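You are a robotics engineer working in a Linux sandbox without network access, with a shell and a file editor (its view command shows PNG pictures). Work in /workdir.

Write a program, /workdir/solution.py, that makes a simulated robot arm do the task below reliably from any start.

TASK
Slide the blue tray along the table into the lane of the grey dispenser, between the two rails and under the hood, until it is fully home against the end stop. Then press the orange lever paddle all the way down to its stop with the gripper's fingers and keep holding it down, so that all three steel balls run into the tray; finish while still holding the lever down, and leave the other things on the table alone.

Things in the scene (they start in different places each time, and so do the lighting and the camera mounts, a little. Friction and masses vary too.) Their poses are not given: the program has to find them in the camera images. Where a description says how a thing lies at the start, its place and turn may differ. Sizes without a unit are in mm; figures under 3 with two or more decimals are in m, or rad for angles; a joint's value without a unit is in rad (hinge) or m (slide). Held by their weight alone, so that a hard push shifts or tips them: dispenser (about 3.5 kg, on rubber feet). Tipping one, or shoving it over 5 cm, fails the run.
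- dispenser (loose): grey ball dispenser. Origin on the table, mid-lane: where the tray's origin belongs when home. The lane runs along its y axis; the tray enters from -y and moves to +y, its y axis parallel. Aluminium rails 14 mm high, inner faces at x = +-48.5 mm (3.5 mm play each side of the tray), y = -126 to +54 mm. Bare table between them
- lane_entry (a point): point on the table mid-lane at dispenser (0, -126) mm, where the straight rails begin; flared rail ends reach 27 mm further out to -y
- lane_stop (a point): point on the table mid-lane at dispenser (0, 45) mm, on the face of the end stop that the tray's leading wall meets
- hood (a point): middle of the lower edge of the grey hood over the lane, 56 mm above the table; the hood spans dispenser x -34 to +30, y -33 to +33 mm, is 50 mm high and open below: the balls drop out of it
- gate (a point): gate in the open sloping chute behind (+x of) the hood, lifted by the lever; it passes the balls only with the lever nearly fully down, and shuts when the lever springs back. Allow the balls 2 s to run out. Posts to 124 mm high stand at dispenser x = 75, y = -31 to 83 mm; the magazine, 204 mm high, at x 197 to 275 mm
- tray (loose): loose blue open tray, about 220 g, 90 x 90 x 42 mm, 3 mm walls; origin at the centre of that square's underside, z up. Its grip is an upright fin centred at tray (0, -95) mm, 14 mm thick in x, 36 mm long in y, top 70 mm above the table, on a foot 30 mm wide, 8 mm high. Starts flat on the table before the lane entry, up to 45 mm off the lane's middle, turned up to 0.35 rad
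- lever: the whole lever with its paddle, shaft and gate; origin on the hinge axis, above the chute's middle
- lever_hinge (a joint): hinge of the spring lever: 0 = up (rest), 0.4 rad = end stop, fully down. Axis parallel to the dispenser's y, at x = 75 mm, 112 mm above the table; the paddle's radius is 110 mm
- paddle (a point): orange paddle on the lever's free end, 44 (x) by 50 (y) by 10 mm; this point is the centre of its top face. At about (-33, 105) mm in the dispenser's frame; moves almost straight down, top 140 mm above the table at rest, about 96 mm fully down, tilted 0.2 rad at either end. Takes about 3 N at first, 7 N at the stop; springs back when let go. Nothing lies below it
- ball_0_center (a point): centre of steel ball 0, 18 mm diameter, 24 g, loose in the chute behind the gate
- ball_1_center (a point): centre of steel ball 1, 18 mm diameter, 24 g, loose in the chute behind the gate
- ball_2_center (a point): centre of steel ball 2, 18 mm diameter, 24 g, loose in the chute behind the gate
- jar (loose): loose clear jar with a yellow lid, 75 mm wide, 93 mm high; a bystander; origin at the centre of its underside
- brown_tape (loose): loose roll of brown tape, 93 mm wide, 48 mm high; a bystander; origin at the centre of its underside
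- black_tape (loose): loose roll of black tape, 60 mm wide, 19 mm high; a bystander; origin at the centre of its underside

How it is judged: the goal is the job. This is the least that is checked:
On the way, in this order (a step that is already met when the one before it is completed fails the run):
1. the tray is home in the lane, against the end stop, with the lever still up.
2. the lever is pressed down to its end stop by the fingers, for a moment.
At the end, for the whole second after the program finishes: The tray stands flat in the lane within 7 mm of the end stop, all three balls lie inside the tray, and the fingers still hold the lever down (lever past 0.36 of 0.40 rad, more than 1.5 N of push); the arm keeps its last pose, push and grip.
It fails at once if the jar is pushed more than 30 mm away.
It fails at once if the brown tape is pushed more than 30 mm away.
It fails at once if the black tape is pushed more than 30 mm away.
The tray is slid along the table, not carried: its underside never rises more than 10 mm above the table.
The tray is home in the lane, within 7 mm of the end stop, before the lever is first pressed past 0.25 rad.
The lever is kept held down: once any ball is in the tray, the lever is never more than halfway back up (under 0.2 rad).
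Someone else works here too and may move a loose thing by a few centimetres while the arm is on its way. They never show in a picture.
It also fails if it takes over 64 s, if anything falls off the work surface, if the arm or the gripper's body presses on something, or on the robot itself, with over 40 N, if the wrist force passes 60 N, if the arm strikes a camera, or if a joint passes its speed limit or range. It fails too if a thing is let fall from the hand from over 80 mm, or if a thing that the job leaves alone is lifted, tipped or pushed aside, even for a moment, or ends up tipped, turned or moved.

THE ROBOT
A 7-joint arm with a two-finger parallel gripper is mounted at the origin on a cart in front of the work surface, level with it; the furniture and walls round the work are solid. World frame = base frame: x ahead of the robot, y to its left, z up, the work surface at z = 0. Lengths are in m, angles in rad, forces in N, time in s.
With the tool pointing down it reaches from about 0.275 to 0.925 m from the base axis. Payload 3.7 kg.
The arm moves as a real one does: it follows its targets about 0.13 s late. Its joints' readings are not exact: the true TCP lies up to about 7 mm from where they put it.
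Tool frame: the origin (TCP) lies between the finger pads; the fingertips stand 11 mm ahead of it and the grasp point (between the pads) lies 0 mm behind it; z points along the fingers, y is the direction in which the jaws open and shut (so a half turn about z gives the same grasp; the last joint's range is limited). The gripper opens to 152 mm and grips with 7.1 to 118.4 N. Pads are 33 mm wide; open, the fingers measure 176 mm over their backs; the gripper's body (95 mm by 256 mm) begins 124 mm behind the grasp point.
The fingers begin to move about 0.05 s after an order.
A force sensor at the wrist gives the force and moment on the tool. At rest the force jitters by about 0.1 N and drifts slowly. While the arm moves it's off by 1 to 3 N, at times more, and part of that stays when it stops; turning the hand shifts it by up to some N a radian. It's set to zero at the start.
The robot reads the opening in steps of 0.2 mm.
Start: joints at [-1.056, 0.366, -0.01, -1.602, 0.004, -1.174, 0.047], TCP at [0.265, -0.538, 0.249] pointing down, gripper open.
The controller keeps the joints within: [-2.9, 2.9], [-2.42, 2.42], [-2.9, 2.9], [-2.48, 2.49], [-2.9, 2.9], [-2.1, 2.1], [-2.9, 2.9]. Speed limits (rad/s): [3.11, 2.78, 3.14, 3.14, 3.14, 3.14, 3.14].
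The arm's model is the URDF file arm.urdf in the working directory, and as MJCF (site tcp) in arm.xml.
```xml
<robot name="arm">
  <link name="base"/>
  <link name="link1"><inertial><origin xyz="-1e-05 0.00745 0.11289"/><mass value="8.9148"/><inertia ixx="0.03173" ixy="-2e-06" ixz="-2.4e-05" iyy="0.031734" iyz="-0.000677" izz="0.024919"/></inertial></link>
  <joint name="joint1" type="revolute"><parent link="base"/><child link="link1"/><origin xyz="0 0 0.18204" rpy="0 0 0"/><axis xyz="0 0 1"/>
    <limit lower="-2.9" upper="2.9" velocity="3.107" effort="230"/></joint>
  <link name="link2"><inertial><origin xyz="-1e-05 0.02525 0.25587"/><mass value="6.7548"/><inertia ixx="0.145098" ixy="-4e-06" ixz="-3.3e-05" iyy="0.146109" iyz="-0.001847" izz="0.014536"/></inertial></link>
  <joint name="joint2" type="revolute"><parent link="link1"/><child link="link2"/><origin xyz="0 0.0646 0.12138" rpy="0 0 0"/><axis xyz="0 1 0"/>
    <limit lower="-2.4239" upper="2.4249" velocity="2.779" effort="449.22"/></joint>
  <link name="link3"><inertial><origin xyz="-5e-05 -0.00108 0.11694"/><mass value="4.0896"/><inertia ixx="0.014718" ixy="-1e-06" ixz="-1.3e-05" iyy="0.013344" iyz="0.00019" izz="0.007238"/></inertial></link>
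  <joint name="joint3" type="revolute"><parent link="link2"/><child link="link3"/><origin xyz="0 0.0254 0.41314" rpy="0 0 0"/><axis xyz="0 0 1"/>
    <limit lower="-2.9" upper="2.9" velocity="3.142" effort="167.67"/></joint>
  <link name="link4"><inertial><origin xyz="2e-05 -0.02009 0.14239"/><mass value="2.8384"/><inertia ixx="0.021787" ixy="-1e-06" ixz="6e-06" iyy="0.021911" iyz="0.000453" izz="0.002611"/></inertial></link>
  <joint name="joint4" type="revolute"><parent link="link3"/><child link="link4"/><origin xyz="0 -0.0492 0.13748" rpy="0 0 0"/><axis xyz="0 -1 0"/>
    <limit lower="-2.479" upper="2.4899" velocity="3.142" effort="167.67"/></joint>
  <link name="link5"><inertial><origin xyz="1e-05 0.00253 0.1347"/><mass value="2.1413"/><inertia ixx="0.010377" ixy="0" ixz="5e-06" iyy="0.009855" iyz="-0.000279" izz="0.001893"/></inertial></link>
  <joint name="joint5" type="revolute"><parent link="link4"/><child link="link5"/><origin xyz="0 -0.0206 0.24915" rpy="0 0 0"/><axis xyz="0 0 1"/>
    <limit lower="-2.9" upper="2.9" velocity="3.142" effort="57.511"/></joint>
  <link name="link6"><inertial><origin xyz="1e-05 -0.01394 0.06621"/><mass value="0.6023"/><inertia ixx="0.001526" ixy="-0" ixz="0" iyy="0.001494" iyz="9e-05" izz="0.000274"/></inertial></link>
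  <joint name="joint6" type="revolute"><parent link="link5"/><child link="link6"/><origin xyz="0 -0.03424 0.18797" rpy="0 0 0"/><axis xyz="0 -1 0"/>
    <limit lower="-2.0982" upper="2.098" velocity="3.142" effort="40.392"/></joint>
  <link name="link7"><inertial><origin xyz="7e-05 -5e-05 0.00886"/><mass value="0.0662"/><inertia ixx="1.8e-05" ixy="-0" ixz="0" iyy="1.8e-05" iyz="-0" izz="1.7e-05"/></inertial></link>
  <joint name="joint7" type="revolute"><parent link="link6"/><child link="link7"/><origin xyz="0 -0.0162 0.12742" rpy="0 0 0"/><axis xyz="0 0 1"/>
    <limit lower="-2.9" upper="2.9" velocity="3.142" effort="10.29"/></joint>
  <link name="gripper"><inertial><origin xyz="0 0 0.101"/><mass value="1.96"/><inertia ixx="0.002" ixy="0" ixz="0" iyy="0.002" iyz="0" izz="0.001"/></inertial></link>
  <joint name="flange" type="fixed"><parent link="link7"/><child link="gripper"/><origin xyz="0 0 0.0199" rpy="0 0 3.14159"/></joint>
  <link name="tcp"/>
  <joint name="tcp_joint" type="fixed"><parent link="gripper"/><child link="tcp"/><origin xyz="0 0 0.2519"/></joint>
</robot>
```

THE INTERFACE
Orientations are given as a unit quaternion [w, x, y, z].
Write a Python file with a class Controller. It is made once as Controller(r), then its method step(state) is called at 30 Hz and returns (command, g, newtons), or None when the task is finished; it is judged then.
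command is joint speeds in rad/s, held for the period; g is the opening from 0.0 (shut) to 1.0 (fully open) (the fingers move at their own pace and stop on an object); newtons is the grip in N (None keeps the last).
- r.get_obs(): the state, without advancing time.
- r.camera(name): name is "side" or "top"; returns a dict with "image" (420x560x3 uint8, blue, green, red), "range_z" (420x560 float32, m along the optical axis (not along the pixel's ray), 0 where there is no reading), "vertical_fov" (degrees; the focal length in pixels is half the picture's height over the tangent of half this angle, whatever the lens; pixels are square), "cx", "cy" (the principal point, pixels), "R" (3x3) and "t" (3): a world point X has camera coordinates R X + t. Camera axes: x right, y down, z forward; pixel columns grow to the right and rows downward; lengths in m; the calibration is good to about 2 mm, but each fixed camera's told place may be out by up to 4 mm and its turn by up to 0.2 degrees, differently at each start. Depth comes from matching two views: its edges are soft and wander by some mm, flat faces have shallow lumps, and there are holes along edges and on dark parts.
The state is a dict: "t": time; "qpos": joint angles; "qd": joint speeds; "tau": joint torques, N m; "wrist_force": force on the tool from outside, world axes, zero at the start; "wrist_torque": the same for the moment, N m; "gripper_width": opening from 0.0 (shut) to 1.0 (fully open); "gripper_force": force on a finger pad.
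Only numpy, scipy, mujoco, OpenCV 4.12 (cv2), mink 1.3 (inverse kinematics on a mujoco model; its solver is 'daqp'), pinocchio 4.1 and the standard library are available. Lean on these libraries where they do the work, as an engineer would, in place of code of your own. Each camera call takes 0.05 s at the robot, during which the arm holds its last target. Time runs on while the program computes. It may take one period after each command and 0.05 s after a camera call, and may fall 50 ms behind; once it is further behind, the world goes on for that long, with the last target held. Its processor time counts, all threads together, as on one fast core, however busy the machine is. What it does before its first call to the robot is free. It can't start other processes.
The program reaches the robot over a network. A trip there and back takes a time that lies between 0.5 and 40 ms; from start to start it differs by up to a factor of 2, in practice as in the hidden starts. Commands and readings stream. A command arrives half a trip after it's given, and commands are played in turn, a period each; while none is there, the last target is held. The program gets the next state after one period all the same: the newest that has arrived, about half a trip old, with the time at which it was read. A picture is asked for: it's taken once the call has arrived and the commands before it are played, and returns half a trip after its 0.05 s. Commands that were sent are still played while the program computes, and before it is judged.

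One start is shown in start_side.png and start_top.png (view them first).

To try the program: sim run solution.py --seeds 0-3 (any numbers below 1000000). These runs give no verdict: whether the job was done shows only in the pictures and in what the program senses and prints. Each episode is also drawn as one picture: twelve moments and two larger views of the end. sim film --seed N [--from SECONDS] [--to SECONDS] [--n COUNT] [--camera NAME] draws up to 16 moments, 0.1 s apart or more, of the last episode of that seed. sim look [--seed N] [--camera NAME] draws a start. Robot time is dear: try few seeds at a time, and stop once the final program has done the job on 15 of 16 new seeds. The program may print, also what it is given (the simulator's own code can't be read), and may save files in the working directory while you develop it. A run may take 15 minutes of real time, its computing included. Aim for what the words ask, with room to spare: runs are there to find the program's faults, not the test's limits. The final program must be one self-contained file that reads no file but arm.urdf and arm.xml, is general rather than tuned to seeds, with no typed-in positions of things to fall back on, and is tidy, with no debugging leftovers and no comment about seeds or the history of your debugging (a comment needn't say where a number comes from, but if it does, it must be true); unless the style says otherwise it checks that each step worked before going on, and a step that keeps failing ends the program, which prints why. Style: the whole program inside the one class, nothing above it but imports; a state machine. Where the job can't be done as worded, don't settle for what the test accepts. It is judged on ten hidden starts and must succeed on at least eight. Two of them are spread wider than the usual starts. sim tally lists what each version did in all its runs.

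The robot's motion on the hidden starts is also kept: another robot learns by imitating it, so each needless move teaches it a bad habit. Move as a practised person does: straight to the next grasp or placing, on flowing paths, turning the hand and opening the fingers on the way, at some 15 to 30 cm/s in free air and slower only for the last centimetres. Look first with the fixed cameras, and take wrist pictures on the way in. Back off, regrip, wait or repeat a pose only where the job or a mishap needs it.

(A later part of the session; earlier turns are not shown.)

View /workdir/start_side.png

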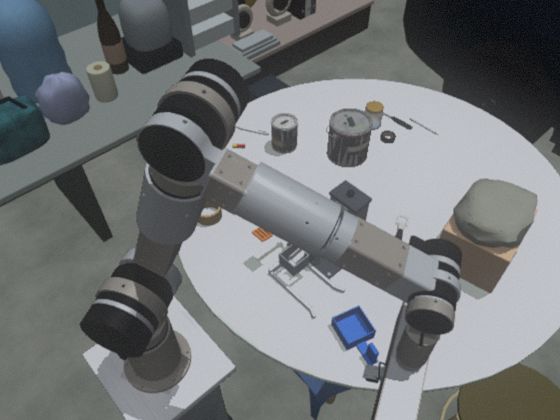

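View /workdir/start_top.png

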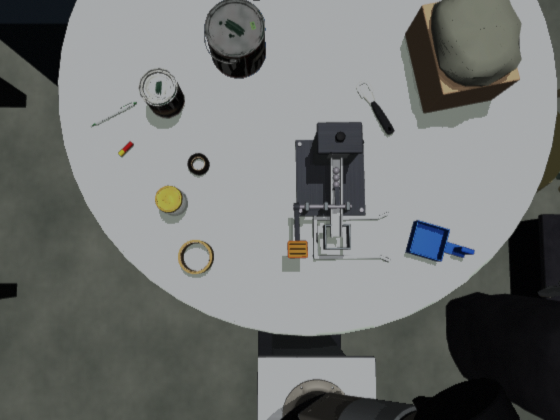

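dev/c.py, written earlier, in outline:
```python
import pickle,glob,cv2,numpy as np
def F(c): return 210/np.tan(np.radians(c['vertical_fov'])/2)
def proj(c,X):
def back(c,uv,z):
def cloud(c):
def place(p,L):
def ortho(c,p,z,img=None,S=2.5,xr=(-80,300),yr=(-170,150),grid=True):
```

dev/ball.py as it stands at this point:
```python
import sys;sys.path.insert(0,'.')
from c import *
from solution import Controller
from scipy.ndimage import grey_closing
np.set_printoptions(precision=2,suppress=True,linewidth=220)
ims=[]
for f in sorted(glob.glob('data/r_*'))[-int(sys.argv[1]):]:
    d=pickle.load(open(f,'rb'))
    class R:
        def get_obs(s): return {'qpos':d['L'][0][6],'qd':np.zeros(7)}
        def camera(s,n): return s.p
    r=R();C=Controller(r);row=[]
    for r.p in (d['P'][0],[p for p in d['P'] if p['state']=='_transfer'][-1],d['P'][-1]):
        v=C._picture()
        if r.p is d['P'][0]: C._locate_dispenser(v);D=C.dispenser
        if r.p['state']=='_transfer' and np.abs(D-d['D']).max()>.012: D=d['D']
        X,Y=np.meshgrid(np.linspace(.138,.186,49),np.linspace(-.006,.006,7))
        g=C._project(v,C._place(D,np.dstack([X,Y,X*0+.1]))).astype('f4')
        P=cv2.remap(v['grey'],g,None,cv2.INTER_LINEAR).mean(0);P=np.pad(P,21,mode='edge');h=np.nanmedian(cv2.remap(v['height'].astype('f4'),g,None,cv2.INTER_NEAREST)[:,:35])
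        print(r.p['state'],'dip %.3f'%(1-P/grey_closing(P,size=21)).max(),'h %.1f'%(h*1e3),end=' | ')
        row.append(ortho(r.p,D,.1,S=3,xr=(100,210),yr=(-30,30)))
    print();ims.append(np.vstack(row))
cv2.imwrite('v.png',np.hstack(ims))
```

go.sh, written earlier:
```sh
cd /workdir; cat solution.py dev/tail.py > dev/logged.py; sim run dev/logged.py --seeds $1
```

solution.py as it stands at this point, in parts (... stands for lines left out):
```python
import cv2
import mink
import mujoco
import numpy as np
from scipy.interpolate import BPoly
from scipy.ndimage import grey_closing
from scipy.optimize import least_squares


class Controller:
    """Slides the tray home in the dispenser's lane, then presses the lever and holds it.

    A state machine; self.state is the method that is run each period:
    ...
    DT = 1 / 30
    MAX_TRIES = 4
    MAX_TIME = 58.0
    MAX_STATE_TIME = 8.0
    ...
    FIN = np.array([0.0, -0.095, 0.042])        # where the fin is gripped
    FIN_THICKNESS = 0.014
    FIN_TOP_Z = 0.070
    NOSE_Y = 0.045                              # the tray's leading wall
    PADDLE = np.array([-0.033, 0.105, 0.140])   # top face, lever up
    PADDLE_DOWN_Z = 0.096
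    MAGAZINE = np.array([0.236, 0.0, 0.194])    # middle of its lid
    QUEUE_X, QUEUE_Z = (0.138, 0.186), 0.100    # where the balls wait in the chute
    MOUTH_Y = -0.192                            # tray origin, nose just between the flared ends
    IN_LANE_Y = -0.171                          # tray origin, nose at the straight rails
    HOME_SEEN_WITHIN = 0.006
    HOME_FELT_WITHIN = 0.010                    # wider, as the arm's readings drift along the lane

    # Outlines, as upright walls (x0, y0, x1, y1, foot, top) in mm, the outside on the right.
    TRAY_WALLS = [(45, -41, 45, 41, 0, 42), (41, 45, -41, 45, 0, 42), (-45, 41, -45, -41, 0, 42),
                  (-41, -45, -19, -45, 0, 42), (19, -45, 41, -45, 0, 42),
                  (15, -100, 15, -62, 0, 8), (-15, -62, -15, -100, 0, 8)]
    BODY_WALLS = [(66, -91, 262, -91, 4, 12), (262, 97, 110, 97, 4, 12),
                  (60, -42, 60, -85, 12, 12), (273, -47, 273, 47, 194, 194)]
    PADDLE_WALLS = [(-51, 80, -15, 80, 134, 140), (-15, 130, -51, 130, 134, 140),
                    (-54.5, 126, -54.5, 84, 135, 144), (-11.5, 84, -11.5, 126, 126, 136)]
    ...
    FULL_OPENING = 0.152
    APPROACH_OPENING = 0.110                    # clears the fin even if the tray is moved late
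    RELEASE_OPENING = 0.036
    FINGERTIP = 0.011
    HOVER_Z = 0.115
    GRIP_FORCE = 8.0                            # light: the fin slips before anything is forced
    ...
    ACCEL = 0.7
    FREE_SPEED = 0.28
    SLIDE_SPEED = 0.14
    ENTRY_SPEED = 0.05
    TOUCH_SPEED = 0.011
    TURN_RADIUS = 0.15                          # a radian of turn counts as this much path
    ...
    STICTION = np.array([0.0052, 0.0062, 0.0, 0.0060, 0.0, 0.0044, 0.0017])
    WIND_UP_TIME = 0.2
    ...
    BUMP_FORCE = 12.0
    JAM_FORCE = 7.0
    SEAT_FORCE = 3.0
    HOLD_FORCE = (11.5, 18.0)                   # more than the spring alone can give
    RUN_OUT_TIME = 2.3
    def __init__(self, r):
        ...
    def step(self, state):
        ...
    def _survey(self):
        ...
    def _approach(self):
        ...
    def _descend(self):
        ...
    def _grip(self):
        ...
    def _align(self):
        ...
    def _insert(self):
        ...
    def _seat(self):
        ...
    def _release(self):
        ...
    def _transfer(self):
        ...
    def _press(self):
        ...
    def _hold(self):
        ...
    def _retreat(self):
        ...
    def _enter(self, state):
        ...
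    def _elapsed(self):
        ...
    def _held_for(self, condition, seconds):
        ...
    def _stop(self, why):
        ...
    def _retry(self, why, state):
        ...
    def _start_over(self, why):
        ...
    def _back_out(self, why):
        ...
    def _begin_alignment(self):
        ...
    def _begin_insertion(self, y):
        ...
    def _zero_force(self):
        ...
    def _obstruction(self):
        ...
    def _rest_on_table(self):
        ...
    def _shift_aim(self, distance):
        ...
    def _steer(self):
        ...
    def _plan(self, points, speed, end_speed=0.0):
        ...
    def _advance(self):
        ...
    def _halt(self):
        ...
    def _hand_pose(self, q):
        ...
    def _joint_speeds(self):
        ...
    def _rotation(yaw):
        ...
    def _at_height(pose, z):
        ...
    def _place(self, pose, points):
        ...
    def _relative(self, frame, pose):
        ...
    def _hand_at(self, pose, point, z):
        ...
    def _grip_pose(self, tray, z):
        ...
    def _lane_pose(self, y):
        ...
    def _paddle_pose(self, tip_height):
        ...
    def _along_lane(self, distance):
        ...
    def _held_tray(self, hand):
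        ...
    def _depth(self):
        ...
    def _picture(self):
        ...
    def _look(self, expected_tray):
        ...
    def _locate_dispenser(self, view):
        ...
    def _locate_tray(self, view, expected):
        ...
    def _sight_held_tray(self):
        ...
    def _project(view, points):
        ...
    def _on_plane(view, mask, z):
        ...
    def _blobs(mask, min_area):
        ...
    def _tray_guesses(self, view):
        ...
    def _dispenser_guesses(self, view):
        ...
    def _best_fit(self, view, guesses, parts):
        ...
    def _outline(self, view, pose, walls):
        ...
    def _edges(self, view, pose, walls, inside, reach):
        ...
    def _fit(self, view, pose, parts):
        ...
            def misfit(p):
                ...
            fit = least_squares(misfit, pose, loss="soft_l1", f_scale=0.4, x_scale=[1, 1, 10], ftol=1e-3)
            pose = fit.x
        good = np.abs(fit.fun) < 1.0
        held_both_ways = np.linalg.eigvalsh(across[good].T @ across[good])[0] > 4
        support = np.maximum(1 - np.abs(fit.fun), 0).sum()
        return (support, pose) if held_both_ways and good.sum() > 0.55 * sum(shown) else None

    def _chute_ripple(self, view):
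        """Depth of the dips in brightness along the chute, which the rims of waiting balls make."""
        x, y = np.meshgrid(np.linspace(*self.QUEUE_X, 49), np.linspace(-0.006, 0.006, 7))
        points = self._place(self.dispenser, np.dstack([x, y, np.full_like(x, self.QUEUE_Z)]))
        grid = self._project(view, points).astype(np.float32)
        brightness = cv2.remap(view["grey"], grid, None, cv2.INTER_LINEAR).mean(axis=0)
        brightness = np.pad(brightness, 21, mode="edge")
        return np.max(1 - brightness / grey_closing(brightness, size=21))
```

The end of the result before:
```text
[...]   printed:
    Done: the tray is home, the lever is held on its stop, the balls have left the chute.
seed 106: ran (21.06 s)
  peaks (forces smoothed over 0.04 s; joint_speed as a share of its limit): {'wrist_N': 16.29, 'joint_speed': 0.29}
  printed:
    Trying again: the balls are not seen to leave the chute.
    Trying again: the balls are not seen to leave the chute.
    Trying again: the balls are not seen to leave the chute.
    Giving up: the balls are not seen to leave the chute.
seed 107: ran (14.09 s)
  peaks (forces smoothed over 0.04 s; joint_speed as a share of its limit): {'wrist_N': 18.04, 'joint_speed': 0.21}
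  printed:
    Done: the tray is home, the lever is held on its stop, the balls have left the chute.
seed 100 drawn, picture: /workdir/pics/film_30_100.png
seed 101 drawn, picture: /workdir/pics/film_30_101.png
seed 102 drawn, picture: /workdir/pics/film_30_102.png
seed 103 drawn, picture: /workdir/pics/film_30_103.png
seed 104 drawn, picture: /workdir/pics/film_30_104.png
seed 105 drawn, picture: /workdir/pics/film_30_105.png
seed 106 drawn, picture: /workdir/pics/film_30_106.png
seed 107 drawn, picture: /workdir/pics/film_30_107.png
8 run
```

```bash
cd /workdir; cat > dev/fin.py <<'E'
import sys,cv2,numpy as np
ims=[]
for f in sys.argv[1:]:
    im=cv2.imread(f)[675:,:600];b,g,r=cv2.split(im.astype(float));m=((b-r)/(b+r+20)>.35)&(b>45);m[:120]=0;m[:,:150]=0;m[350:]=0;m[:,480:]=0
    v,u=np.nonzero(m);o=cv2.resize(cv2.getRectSubPix(im,(110,130),(float(np.median(u)),float(np.median(v))-28)),None,fx=4.2,fy=4.2,interpolation=cv2.INTER_CUBIC)
    o=(255*(o/255)**.75).astype('u1');cv2.putText(o,f.split('_')[-1],(5,20),0,.6,(0,0,255),2);ims.append(o)
while len(ims)%4: ims.append(ims[0]*0)
cv2.imwrite('v.png',np.vstack([np.hstack(ims[i:i+4]) for i in range(0,len(ims),4)]))
E
python3 dev/fin.py pics/film_30_10?.png
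```

View /workdir/v.png

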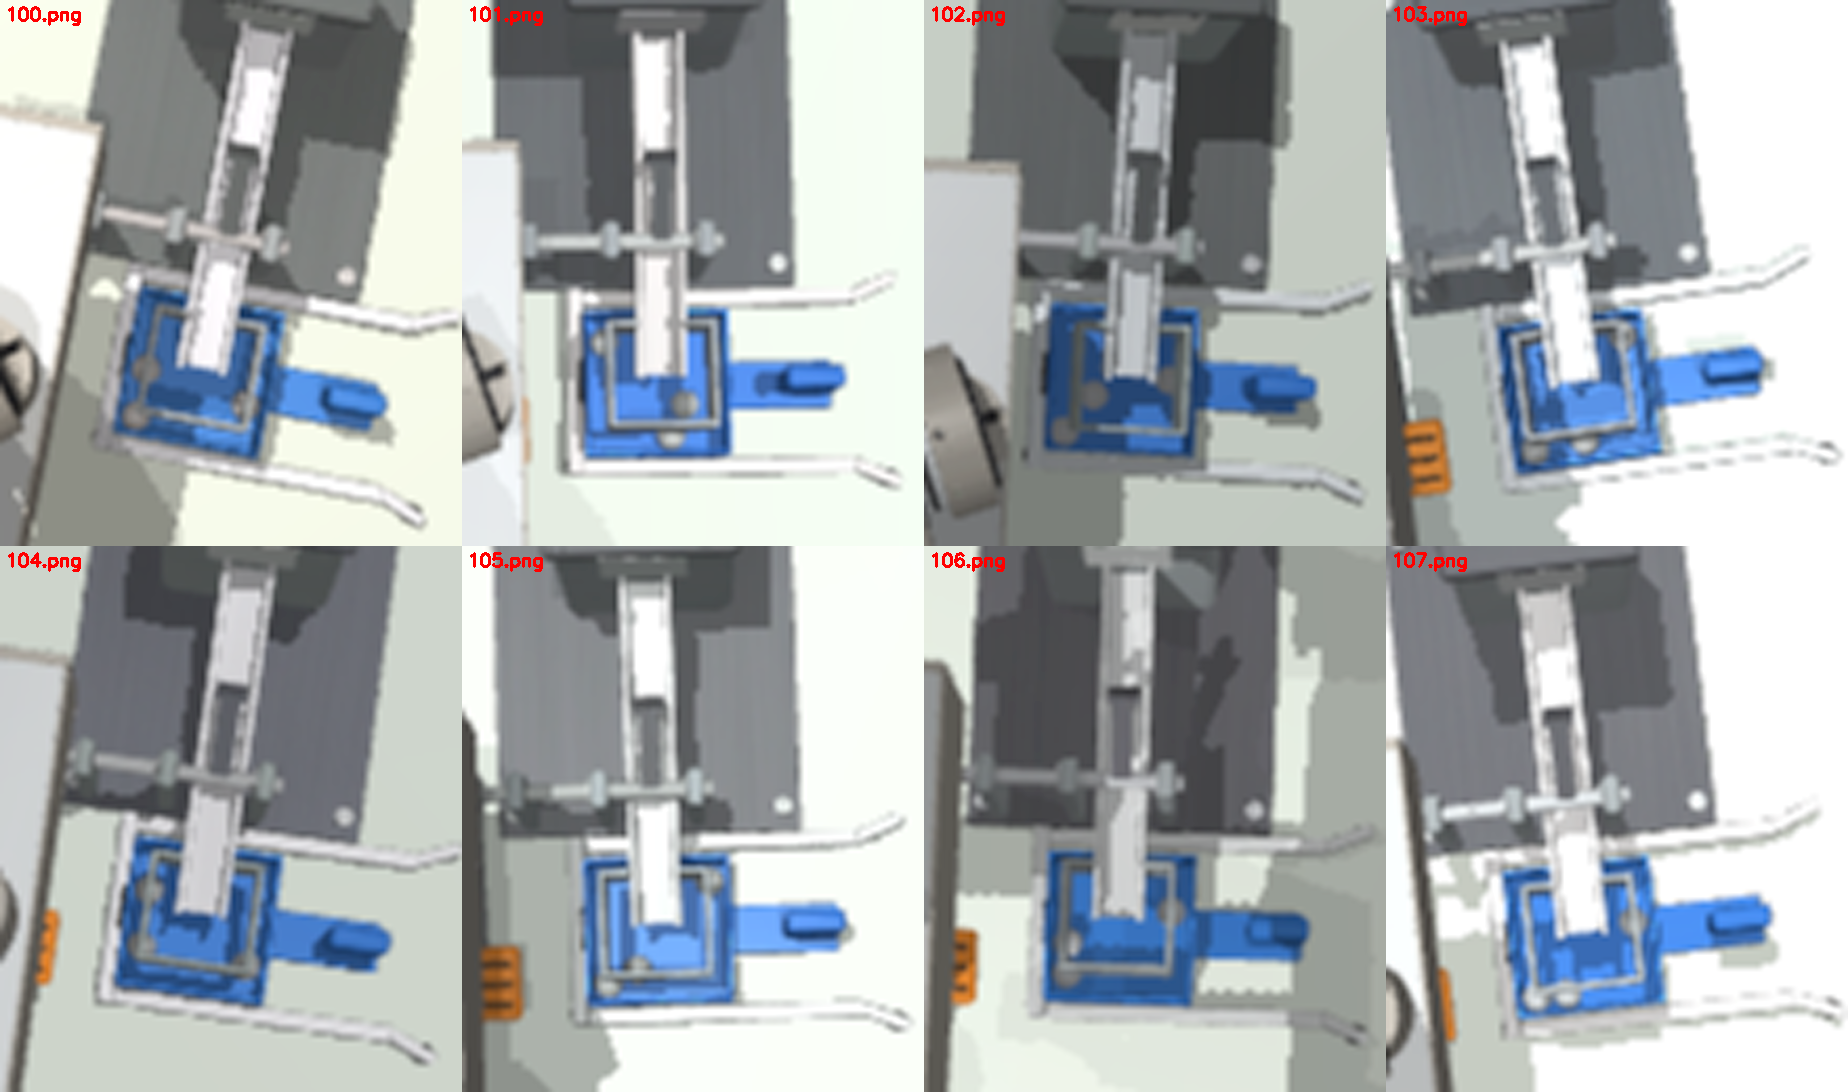

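```bash
cd /workdir; python3 - <<'E'
s=open('solution.py').read()
def R(a,b,n=1):
    global s
    assert s.count(a)==n,(a,s.count(a)); s=s.replace(a,b)
s=s[:s.index("    def _chute_ripple")]+'''    def _chute_ripple(self, view):
        """Waiting balls show a dark seam at each joint; a stray shadow seldom darkens both."""
        x, y = np.meshgrid(np.linspace(-0.008, 0.008, 17), np.linspace(-0.006, 0.006, 7))
        dips = []
        for seam in self.BALL_SEAMS:
            points = self._place(self.dispenser, np.dstack([x, y, np.zeros_like(x)]) + seam)
            grid = self._project(view, points).astype(np.float32)
            brightness = cv2.remap(view["grey"], grid, None, cv2.INTER_LINEAR).mean(axis=0)
            dips.append(1 - brightness[5:12].min() / min(brightness[:8].max(), brightness[9:].max()))
        return min(dips)
'''
R("    QUEUE_X, QUEUE_Z = (0.138, 0.186), 0.100    # where the balls wait in the chute\n","    BALL_SEAMS = np.array([[0.143, 0.0, 0.100], [0.161, 0.0, 0.100]])   # where waiting balls touch\n")
R("from scipy.ndimage import grey_closing\n","")
open('solution.py','w').write(s)
E
bash dev/go.sh 106 | cut -c1-170
cat > dev/ball.py <<'E'
import sys;sys.path.insert(0,'.')
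from c import *
from solution import Controller
for f in sorted(glob.glob('data/r_*'))[-16:]:
    d=pickle.load(open(f,'rb'))
    class R:
        def get_obs(s): return {'qpos':d['L'][0][6],'qd':np.zeros(7)}
        def camera(s,n): return s.p
    r=R();C=Controller(r);r.p=[p for p in d['P'] if p['state']=='_release'][-1];C.dispenser=d['D'];C._locate_dispenser(C._picture());o=[]
    for r.p in ([p for p in d['P'] if p['state']=='_transfer'][-1],d['P'][-1]): o.append(C._chute_ripple(C._picture()))
    print(np.round(o,3),round(o[1]/o[0],2))
E
python3 dev/ball.py
```

```text
seed 106: ran (14.1 s)
  peaks (forces smoothed over 0.04 s; joint_speed as a share of its limit): {'wrist_N': 16.29, 'joint_speed': 0.29}
  printed:
    0.00 _approach F [0. 0. 0.] True rel [ 0.0426 -0.2633 -0.2176] D [ 0.5234  0.1404 -0.0154] off [0. 0. 0.] depth -0.5977 z 0.2488
    2.05 _descend  F [ 3.2  0.9 -0.7] True rel [ 0.0426 -0.2628 -0.2155] D [ 0.5233  0.1404 -0.0155] off [0. 0. 0.] depth -0.2701 z 0.1396
    2.77 _grip     F [-0.9 -2.2 -1.1]  rel [ 0.0426 -0.2628 -0.2155] D [ 0.5233  0.1404 -0.0155] off [0. 0. 0.] depth -0.2623 z 0.0489
    3.21 _align    F [-0.3  0.3  0.1] True rel [ 0.0423 -0.2628 -0.2085] D [ 0.5232  0.1404 -0.0156] off [ 0.0004 -0.0003 -0.0074] depth -0.2628 z 0.0425
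    4.19 _insert   F [-1.  -0.2 -1.2] True rel [ 0.001  -0.2027  0.0013] D [ 0.5233  0.1404 -0.0155] off [ 0.      0.0005 -0.0098] depth -0.2032 z 0.0427
    6.14 _seat     F [-0.5  1.1 -0.6]  rel [ 0.001  -0.2027  0.0013] D [ 0.5233  0.1404 -0.0155] off [ 0.      0.0005 -0.0098] depth -0.0116 z 0.0435
    6.81 _release  F [-0.5 -6.7  0.7]  rel [ 0.001  -0.2027  0.0013] D [ 0.5233  0.1404 -0.0155] off [ 0.      0.0005 -0.0098] depth -0.0010 z 0.0426
    6.97 _transfer F [-0.3 -0.3  0.5] False rel [ 0.0005 -0.2028  0.0004] D [ 0.5236  0.1405 -0.0146] off [ 0.      0.0005 -0.0098] depth -0.0005 z 0.0431
    8.59 _press    F [ 0.3  2.3 -0.3] True rel [-0.0021  0.0001 -0.0044] D [ 0.5236  0.1405 -0.0146] off [ 0.      0.0005 -0.0098] depth 0.1925 z 0.1894
    10.45 _hold     F [-3.5 -3.9 13.3]  rel [-0.0021  0.0001 -0.0044] D [ 0.5236  0.1405 -0.0146] off [ 0.      0.0005 -0.0098] depth 0.2002 z 0.1078
    Done: the tray is home, the lever is held on its stop, the balls have left the chute.
    12.75 end       F [-3.1 -2.  15.8]  rel [-0.0021  0.0001 -0.0044] D [ 0.5236  0.1405 -0.0146] off [ 0.      0.0005 -0.0098] depth 0.2004 z 0.1076
seed 106 drawn, picture: /workdir/pics/film_31_106.png
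1 run
[0.124 0.019] 0.15
[0.233 0.009] 0.04
[0.101 0.001] 0.01
[0.302 0.017] 0.06
[0.152 0.   ] 0.0
[0.179 0.001] 0.01
[0.172 0.   ] 0.0
[0.186 0.001] 0.01
[0.191 0.005] 0.02
[0.249 0.001] 0.0
[0.125 0.01 ] 0.08
[0.206 0.002] 0.01
[0.092 0.001] 0.02
[0.302 0.011] 0.03
[0.255 0.   ] 0.0
[0.101 0.009] 0.09
```

```bash
cd /workdir; sim run solution.py --seeds 200-207 | grep -v -e drawn -e printed; python3 dev/fin.py pics/film_*_20[0-7].png
```

View /workdir/v.png

```text
seed 200: ran (13.36 s)
  peaks (forces smoothed over 0.04 s; joint_speed as a share of its limit): {'wrist_N': 15.2, 'joint_speed': 0.32}
    Done: the tray is home, the lever is held on its stop, the balls have left the chute.
seed 201: ran (13.62 s)
  peaks (forces smoothed over 0.04 s; joint_speed as a share of its limit): {'wrist_N': 15.92, 'joint_speed': 0.24}
    Done: the tray is home, the lever is held on its stop, the balls have left the chute.
seed 202: ran (13.96 s)
  peaks (forces smoothed over 0.04 s; joint_speed as a share of its limit): {'wrist_N': 17.14, 'joint_speed': 0.21}
    Done: the tray is home, the lever is held on its stop, the balls have left the chute.
seed 203: ran (13.5 s)
  peaks (forces smoothed over 0.04 s; joint_speed as a share of its limit): {'wrist_N': 17.98, 'joint_speed': 0.3}
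    Done: the tray is home, the lever is held on its stop, the balls have left the chute.
seed 204: ran (13.62 s)
  peaks (forces smoothed over 0.04 s; joint_speed as a share of its limit): {'wrist_N': 19.12, 'joint_speed': 0.36}
    Done: the tray is home, the lever is held on its stop, the balls have left the chute.
seed 205: ran (13.96 s)
  peaks (forces smoothed over 0.04 s; joint_speed as a share of its limit): {'wrist_N': 17.35, 'joint_speed': 0.35}
    Done: the tray is home, the lever is held on its stop, the balls have left the chute.
seed 206: ran (13.97 s)
  peaks (forces smoothed over 0.04 s; joint_speed as a share of its limit): {'wrist_N': 15.54, 'joint_speed': 0.22}
    Done: the tray is home, the lever is held on its stop, the balls have left the chute.
seed 207: ran (13.87 s)
  peaks (forces smoothed over 0.04 s; joint_speed as a share of its limit): {'wrist_N': 16.25, 'joint_speed': 0.28}
    Done: the tray is home, the lever is held on its stop, the balls have left the chute.
8 run
```

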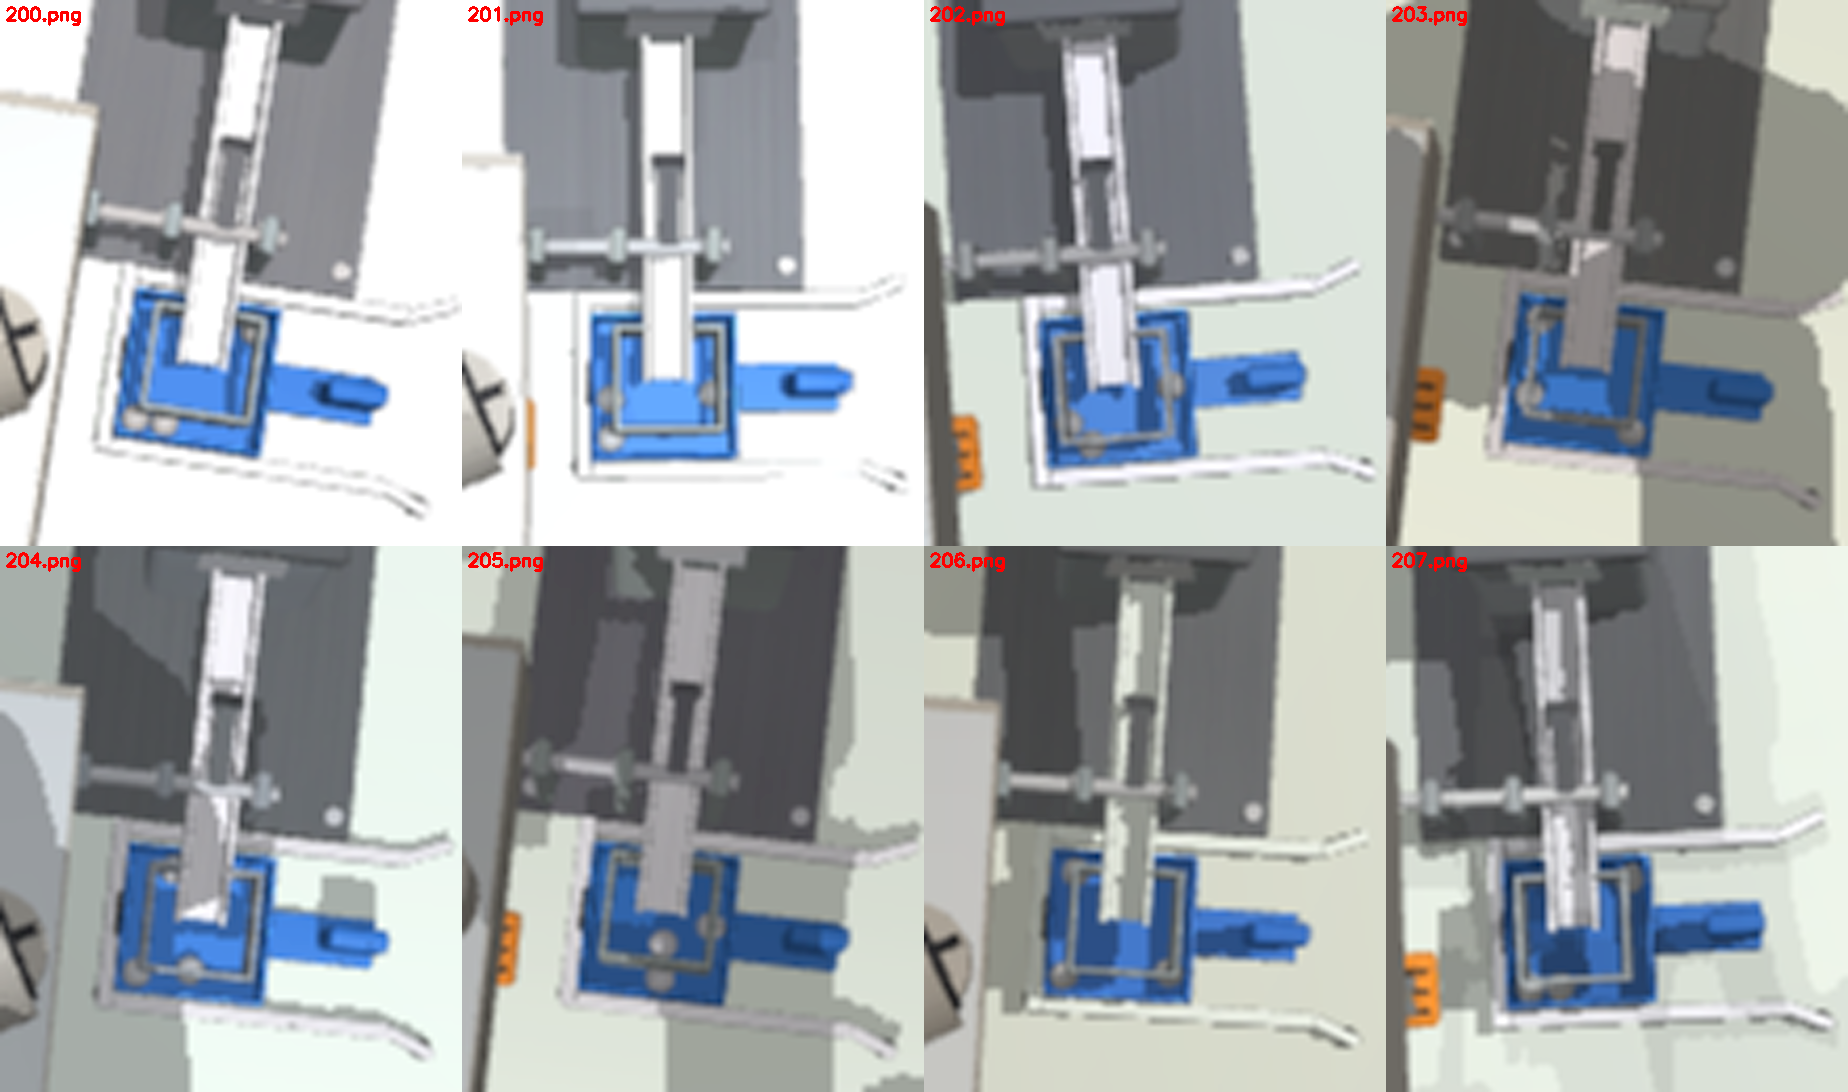

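```bash
cd /workdir; sim run solution.py --seeds 208-215 | grep -v -e drawn -e printed; python3 dev/fin.py pics/film_*_20[89].png pics/film_*_21[0-5].png; sim tally; cp pics/film_*_215.png v2.png
```

View /workdir/v.png

View /workdir/v2.png

```text
seed 208: ran (14.27 s)
  peaks (forces smoothed over 0.04 s; joint_speed as a share of its limit): {'wrist_N': 17.03, 'joint_speed': 0.2}
    Done: the tray is home, the lever is held on its stop, the balls have left the chute.
seed 209: ran (13.59 s)
  peaks (forces smoothed over 0.04 s; joint_speed as a share of its limit): {'wrist_N': 15.93, 'joint_speed': 0.28}
    Done: the tray is home, the lever is held on its stop, the balls have left the chute.
seed 210: ran (13.33 s)
  peaks (forces smoothed over 0.04 s; joint_speed as a share of its limit): {'wrist_N': 17.99, 'joint_speed': 0.27}
    Done: the tray is home, the lever is held on its stop, the balls have left the chute.
seed 211: ran (13.4 s)
  peaks (forces smoothed over 0.04 s; joint_speed as a share of its limit): {'wrist_N': 15.93, 'joint_speed': 0.23}
    Done: the tray is home, the lever is held on its stop, the balls have left the chute.
seed 212: ran (13.46 s)
  peaks (forces smoothed over 0.04 s; joint_speed as a share of its limit): {'wrist_N': 17.4, 'joint_speed': 0.21}
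    Done: the tray is home, the lever is held on its stop, the balls have left the chute.
seed 213: ran (13.86 s)
  peaks (forces smoothed over 0.04 s; joint_speed as a share of its limit): {'wrist_N': 15.65, 'joint_speed': 0.33}
    Done: the tray is home, the lever is held on its stop, the balls have left the chute.
seed 214: ran (13.87 s)
  peaks (forces smoothed over 0.04 s; joint_speed as a share of its limit): {'wrist_N': 18.49, 'joint_speed': 0.3}
    Done: the tray is home, the lever is held on its stop, the balls have left the chute.
seed 215: ran (13.62 s)
  peaks (forces smoothed over 0.04 s; joint_speed as a share of its limit): {'wrist_N': 16.05, 'joint_speed': 0.2}
    Done: the tray is home, the lever is held on its stop, the balls have left the chute.
8 run
version 1, dev/probe.py: 2 runs, on seeds 0-1; peak wrist force 0 N, highest fall 0 mm, largest shift of a thing to be left alone 0 mm
version 2, dev/logged.py: 1 runs, on seeds 0; peak wrist force 45 N, highest fall 0 mm, largest shift of a thing to be left alone 0 mm
version 3, dev/logged.py: 1 runs, on seeds 0; peak wrist force 19 N, highest fall 0 mm, largest shift of a thing to be left alone 0 mm
version 4, dev/logged.py: 1 runs, on seeds 0; peak wrist force 23 N, highest fall 35 mm, largest shift of a thing to be left alone 0 mm
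version 5, dev/ident.py: 1 runs, on seeds 1; peak wrist force 4 N, highest fall 0 mm, largest shift of a thing to be left alone 0 mm
version 6, dev/logged.py: 4 runs, on seeds 0-3; peak wrist force 18 N, highest fall 41 mm, largest shift of a thing to be left alone 0 mm
version 7, dev/logged.py: 6 runs, on seeds 4-9; peak wrist force 19 N, highest fall 40 mm, largest shift of a thing to be left alone 0 mm
version 8, dev/faulty.py: 4 runs, on seeds 0-3; peak wrist force 85 N, highest fall 35 mm, largest shift of a thing to be left alone 0 mm
version 9, dev/faulty.py: 2 runs, on seeds 2,9; peak wrist force 18 N, highest fall 34 mm, largest shift of a thing to be left alone 0 mm
version 10, solution.py: 8 runs, on seeds 100-107; peak wrist force 18 N, highest fall 40 mm, largest shift of a thing to be left alone 0 mm
version 11, dev/logged.py: 1 runs, on seeds 106; peak wrist force 16 N, highest fall 32 mm, largest shift of a thing to be left alone 0 mm
version 12, solution.py as it stands: 16 runs, on seeds 200-215; peak wrist force 19 N, highest fall 48 mm, largest shift of a thing to be left alone 0 mm
```

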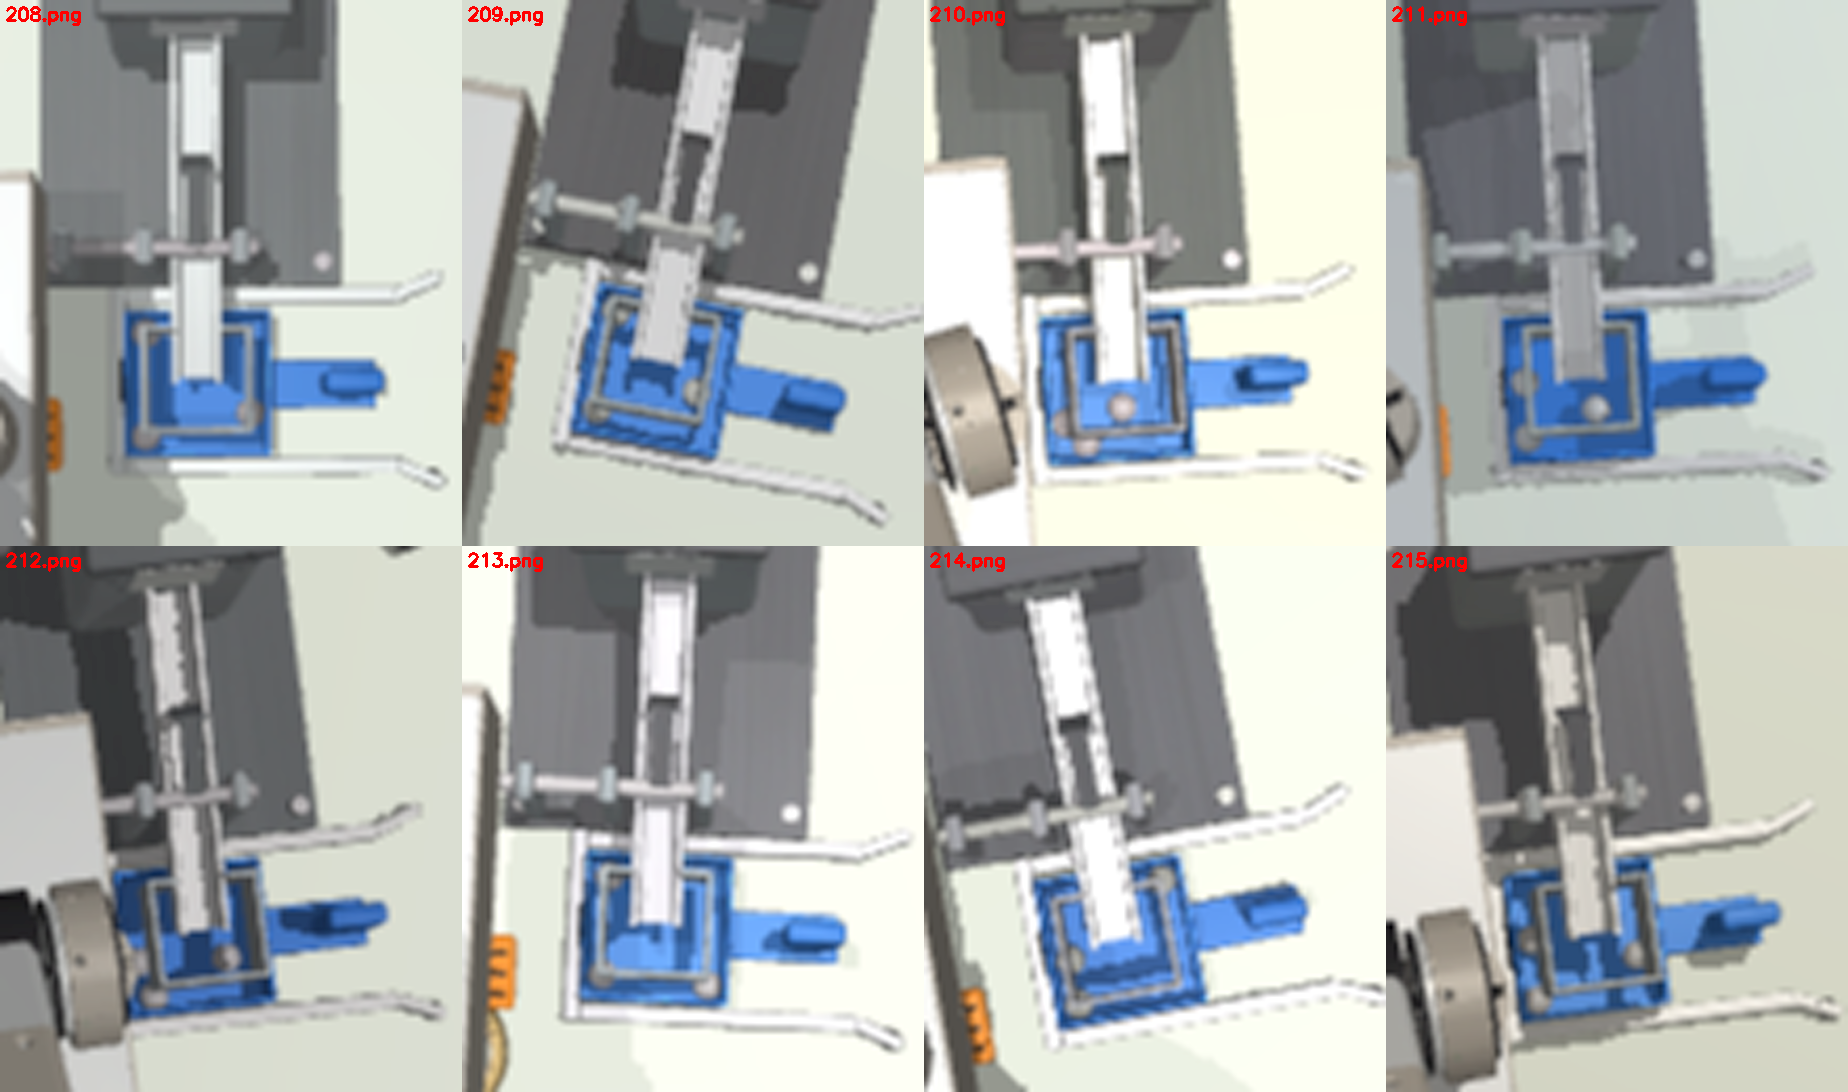

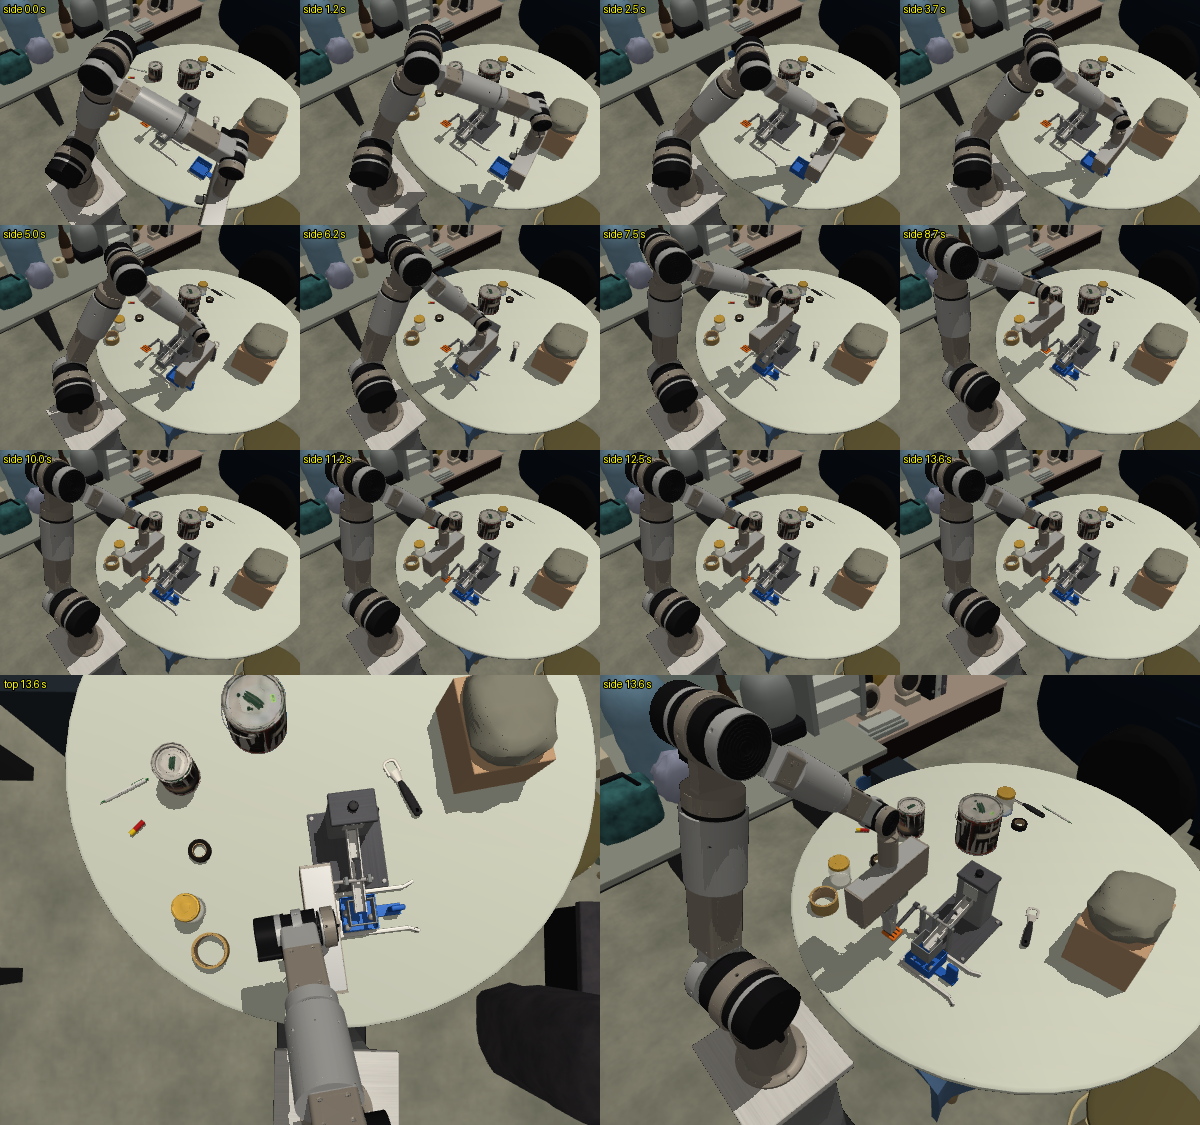

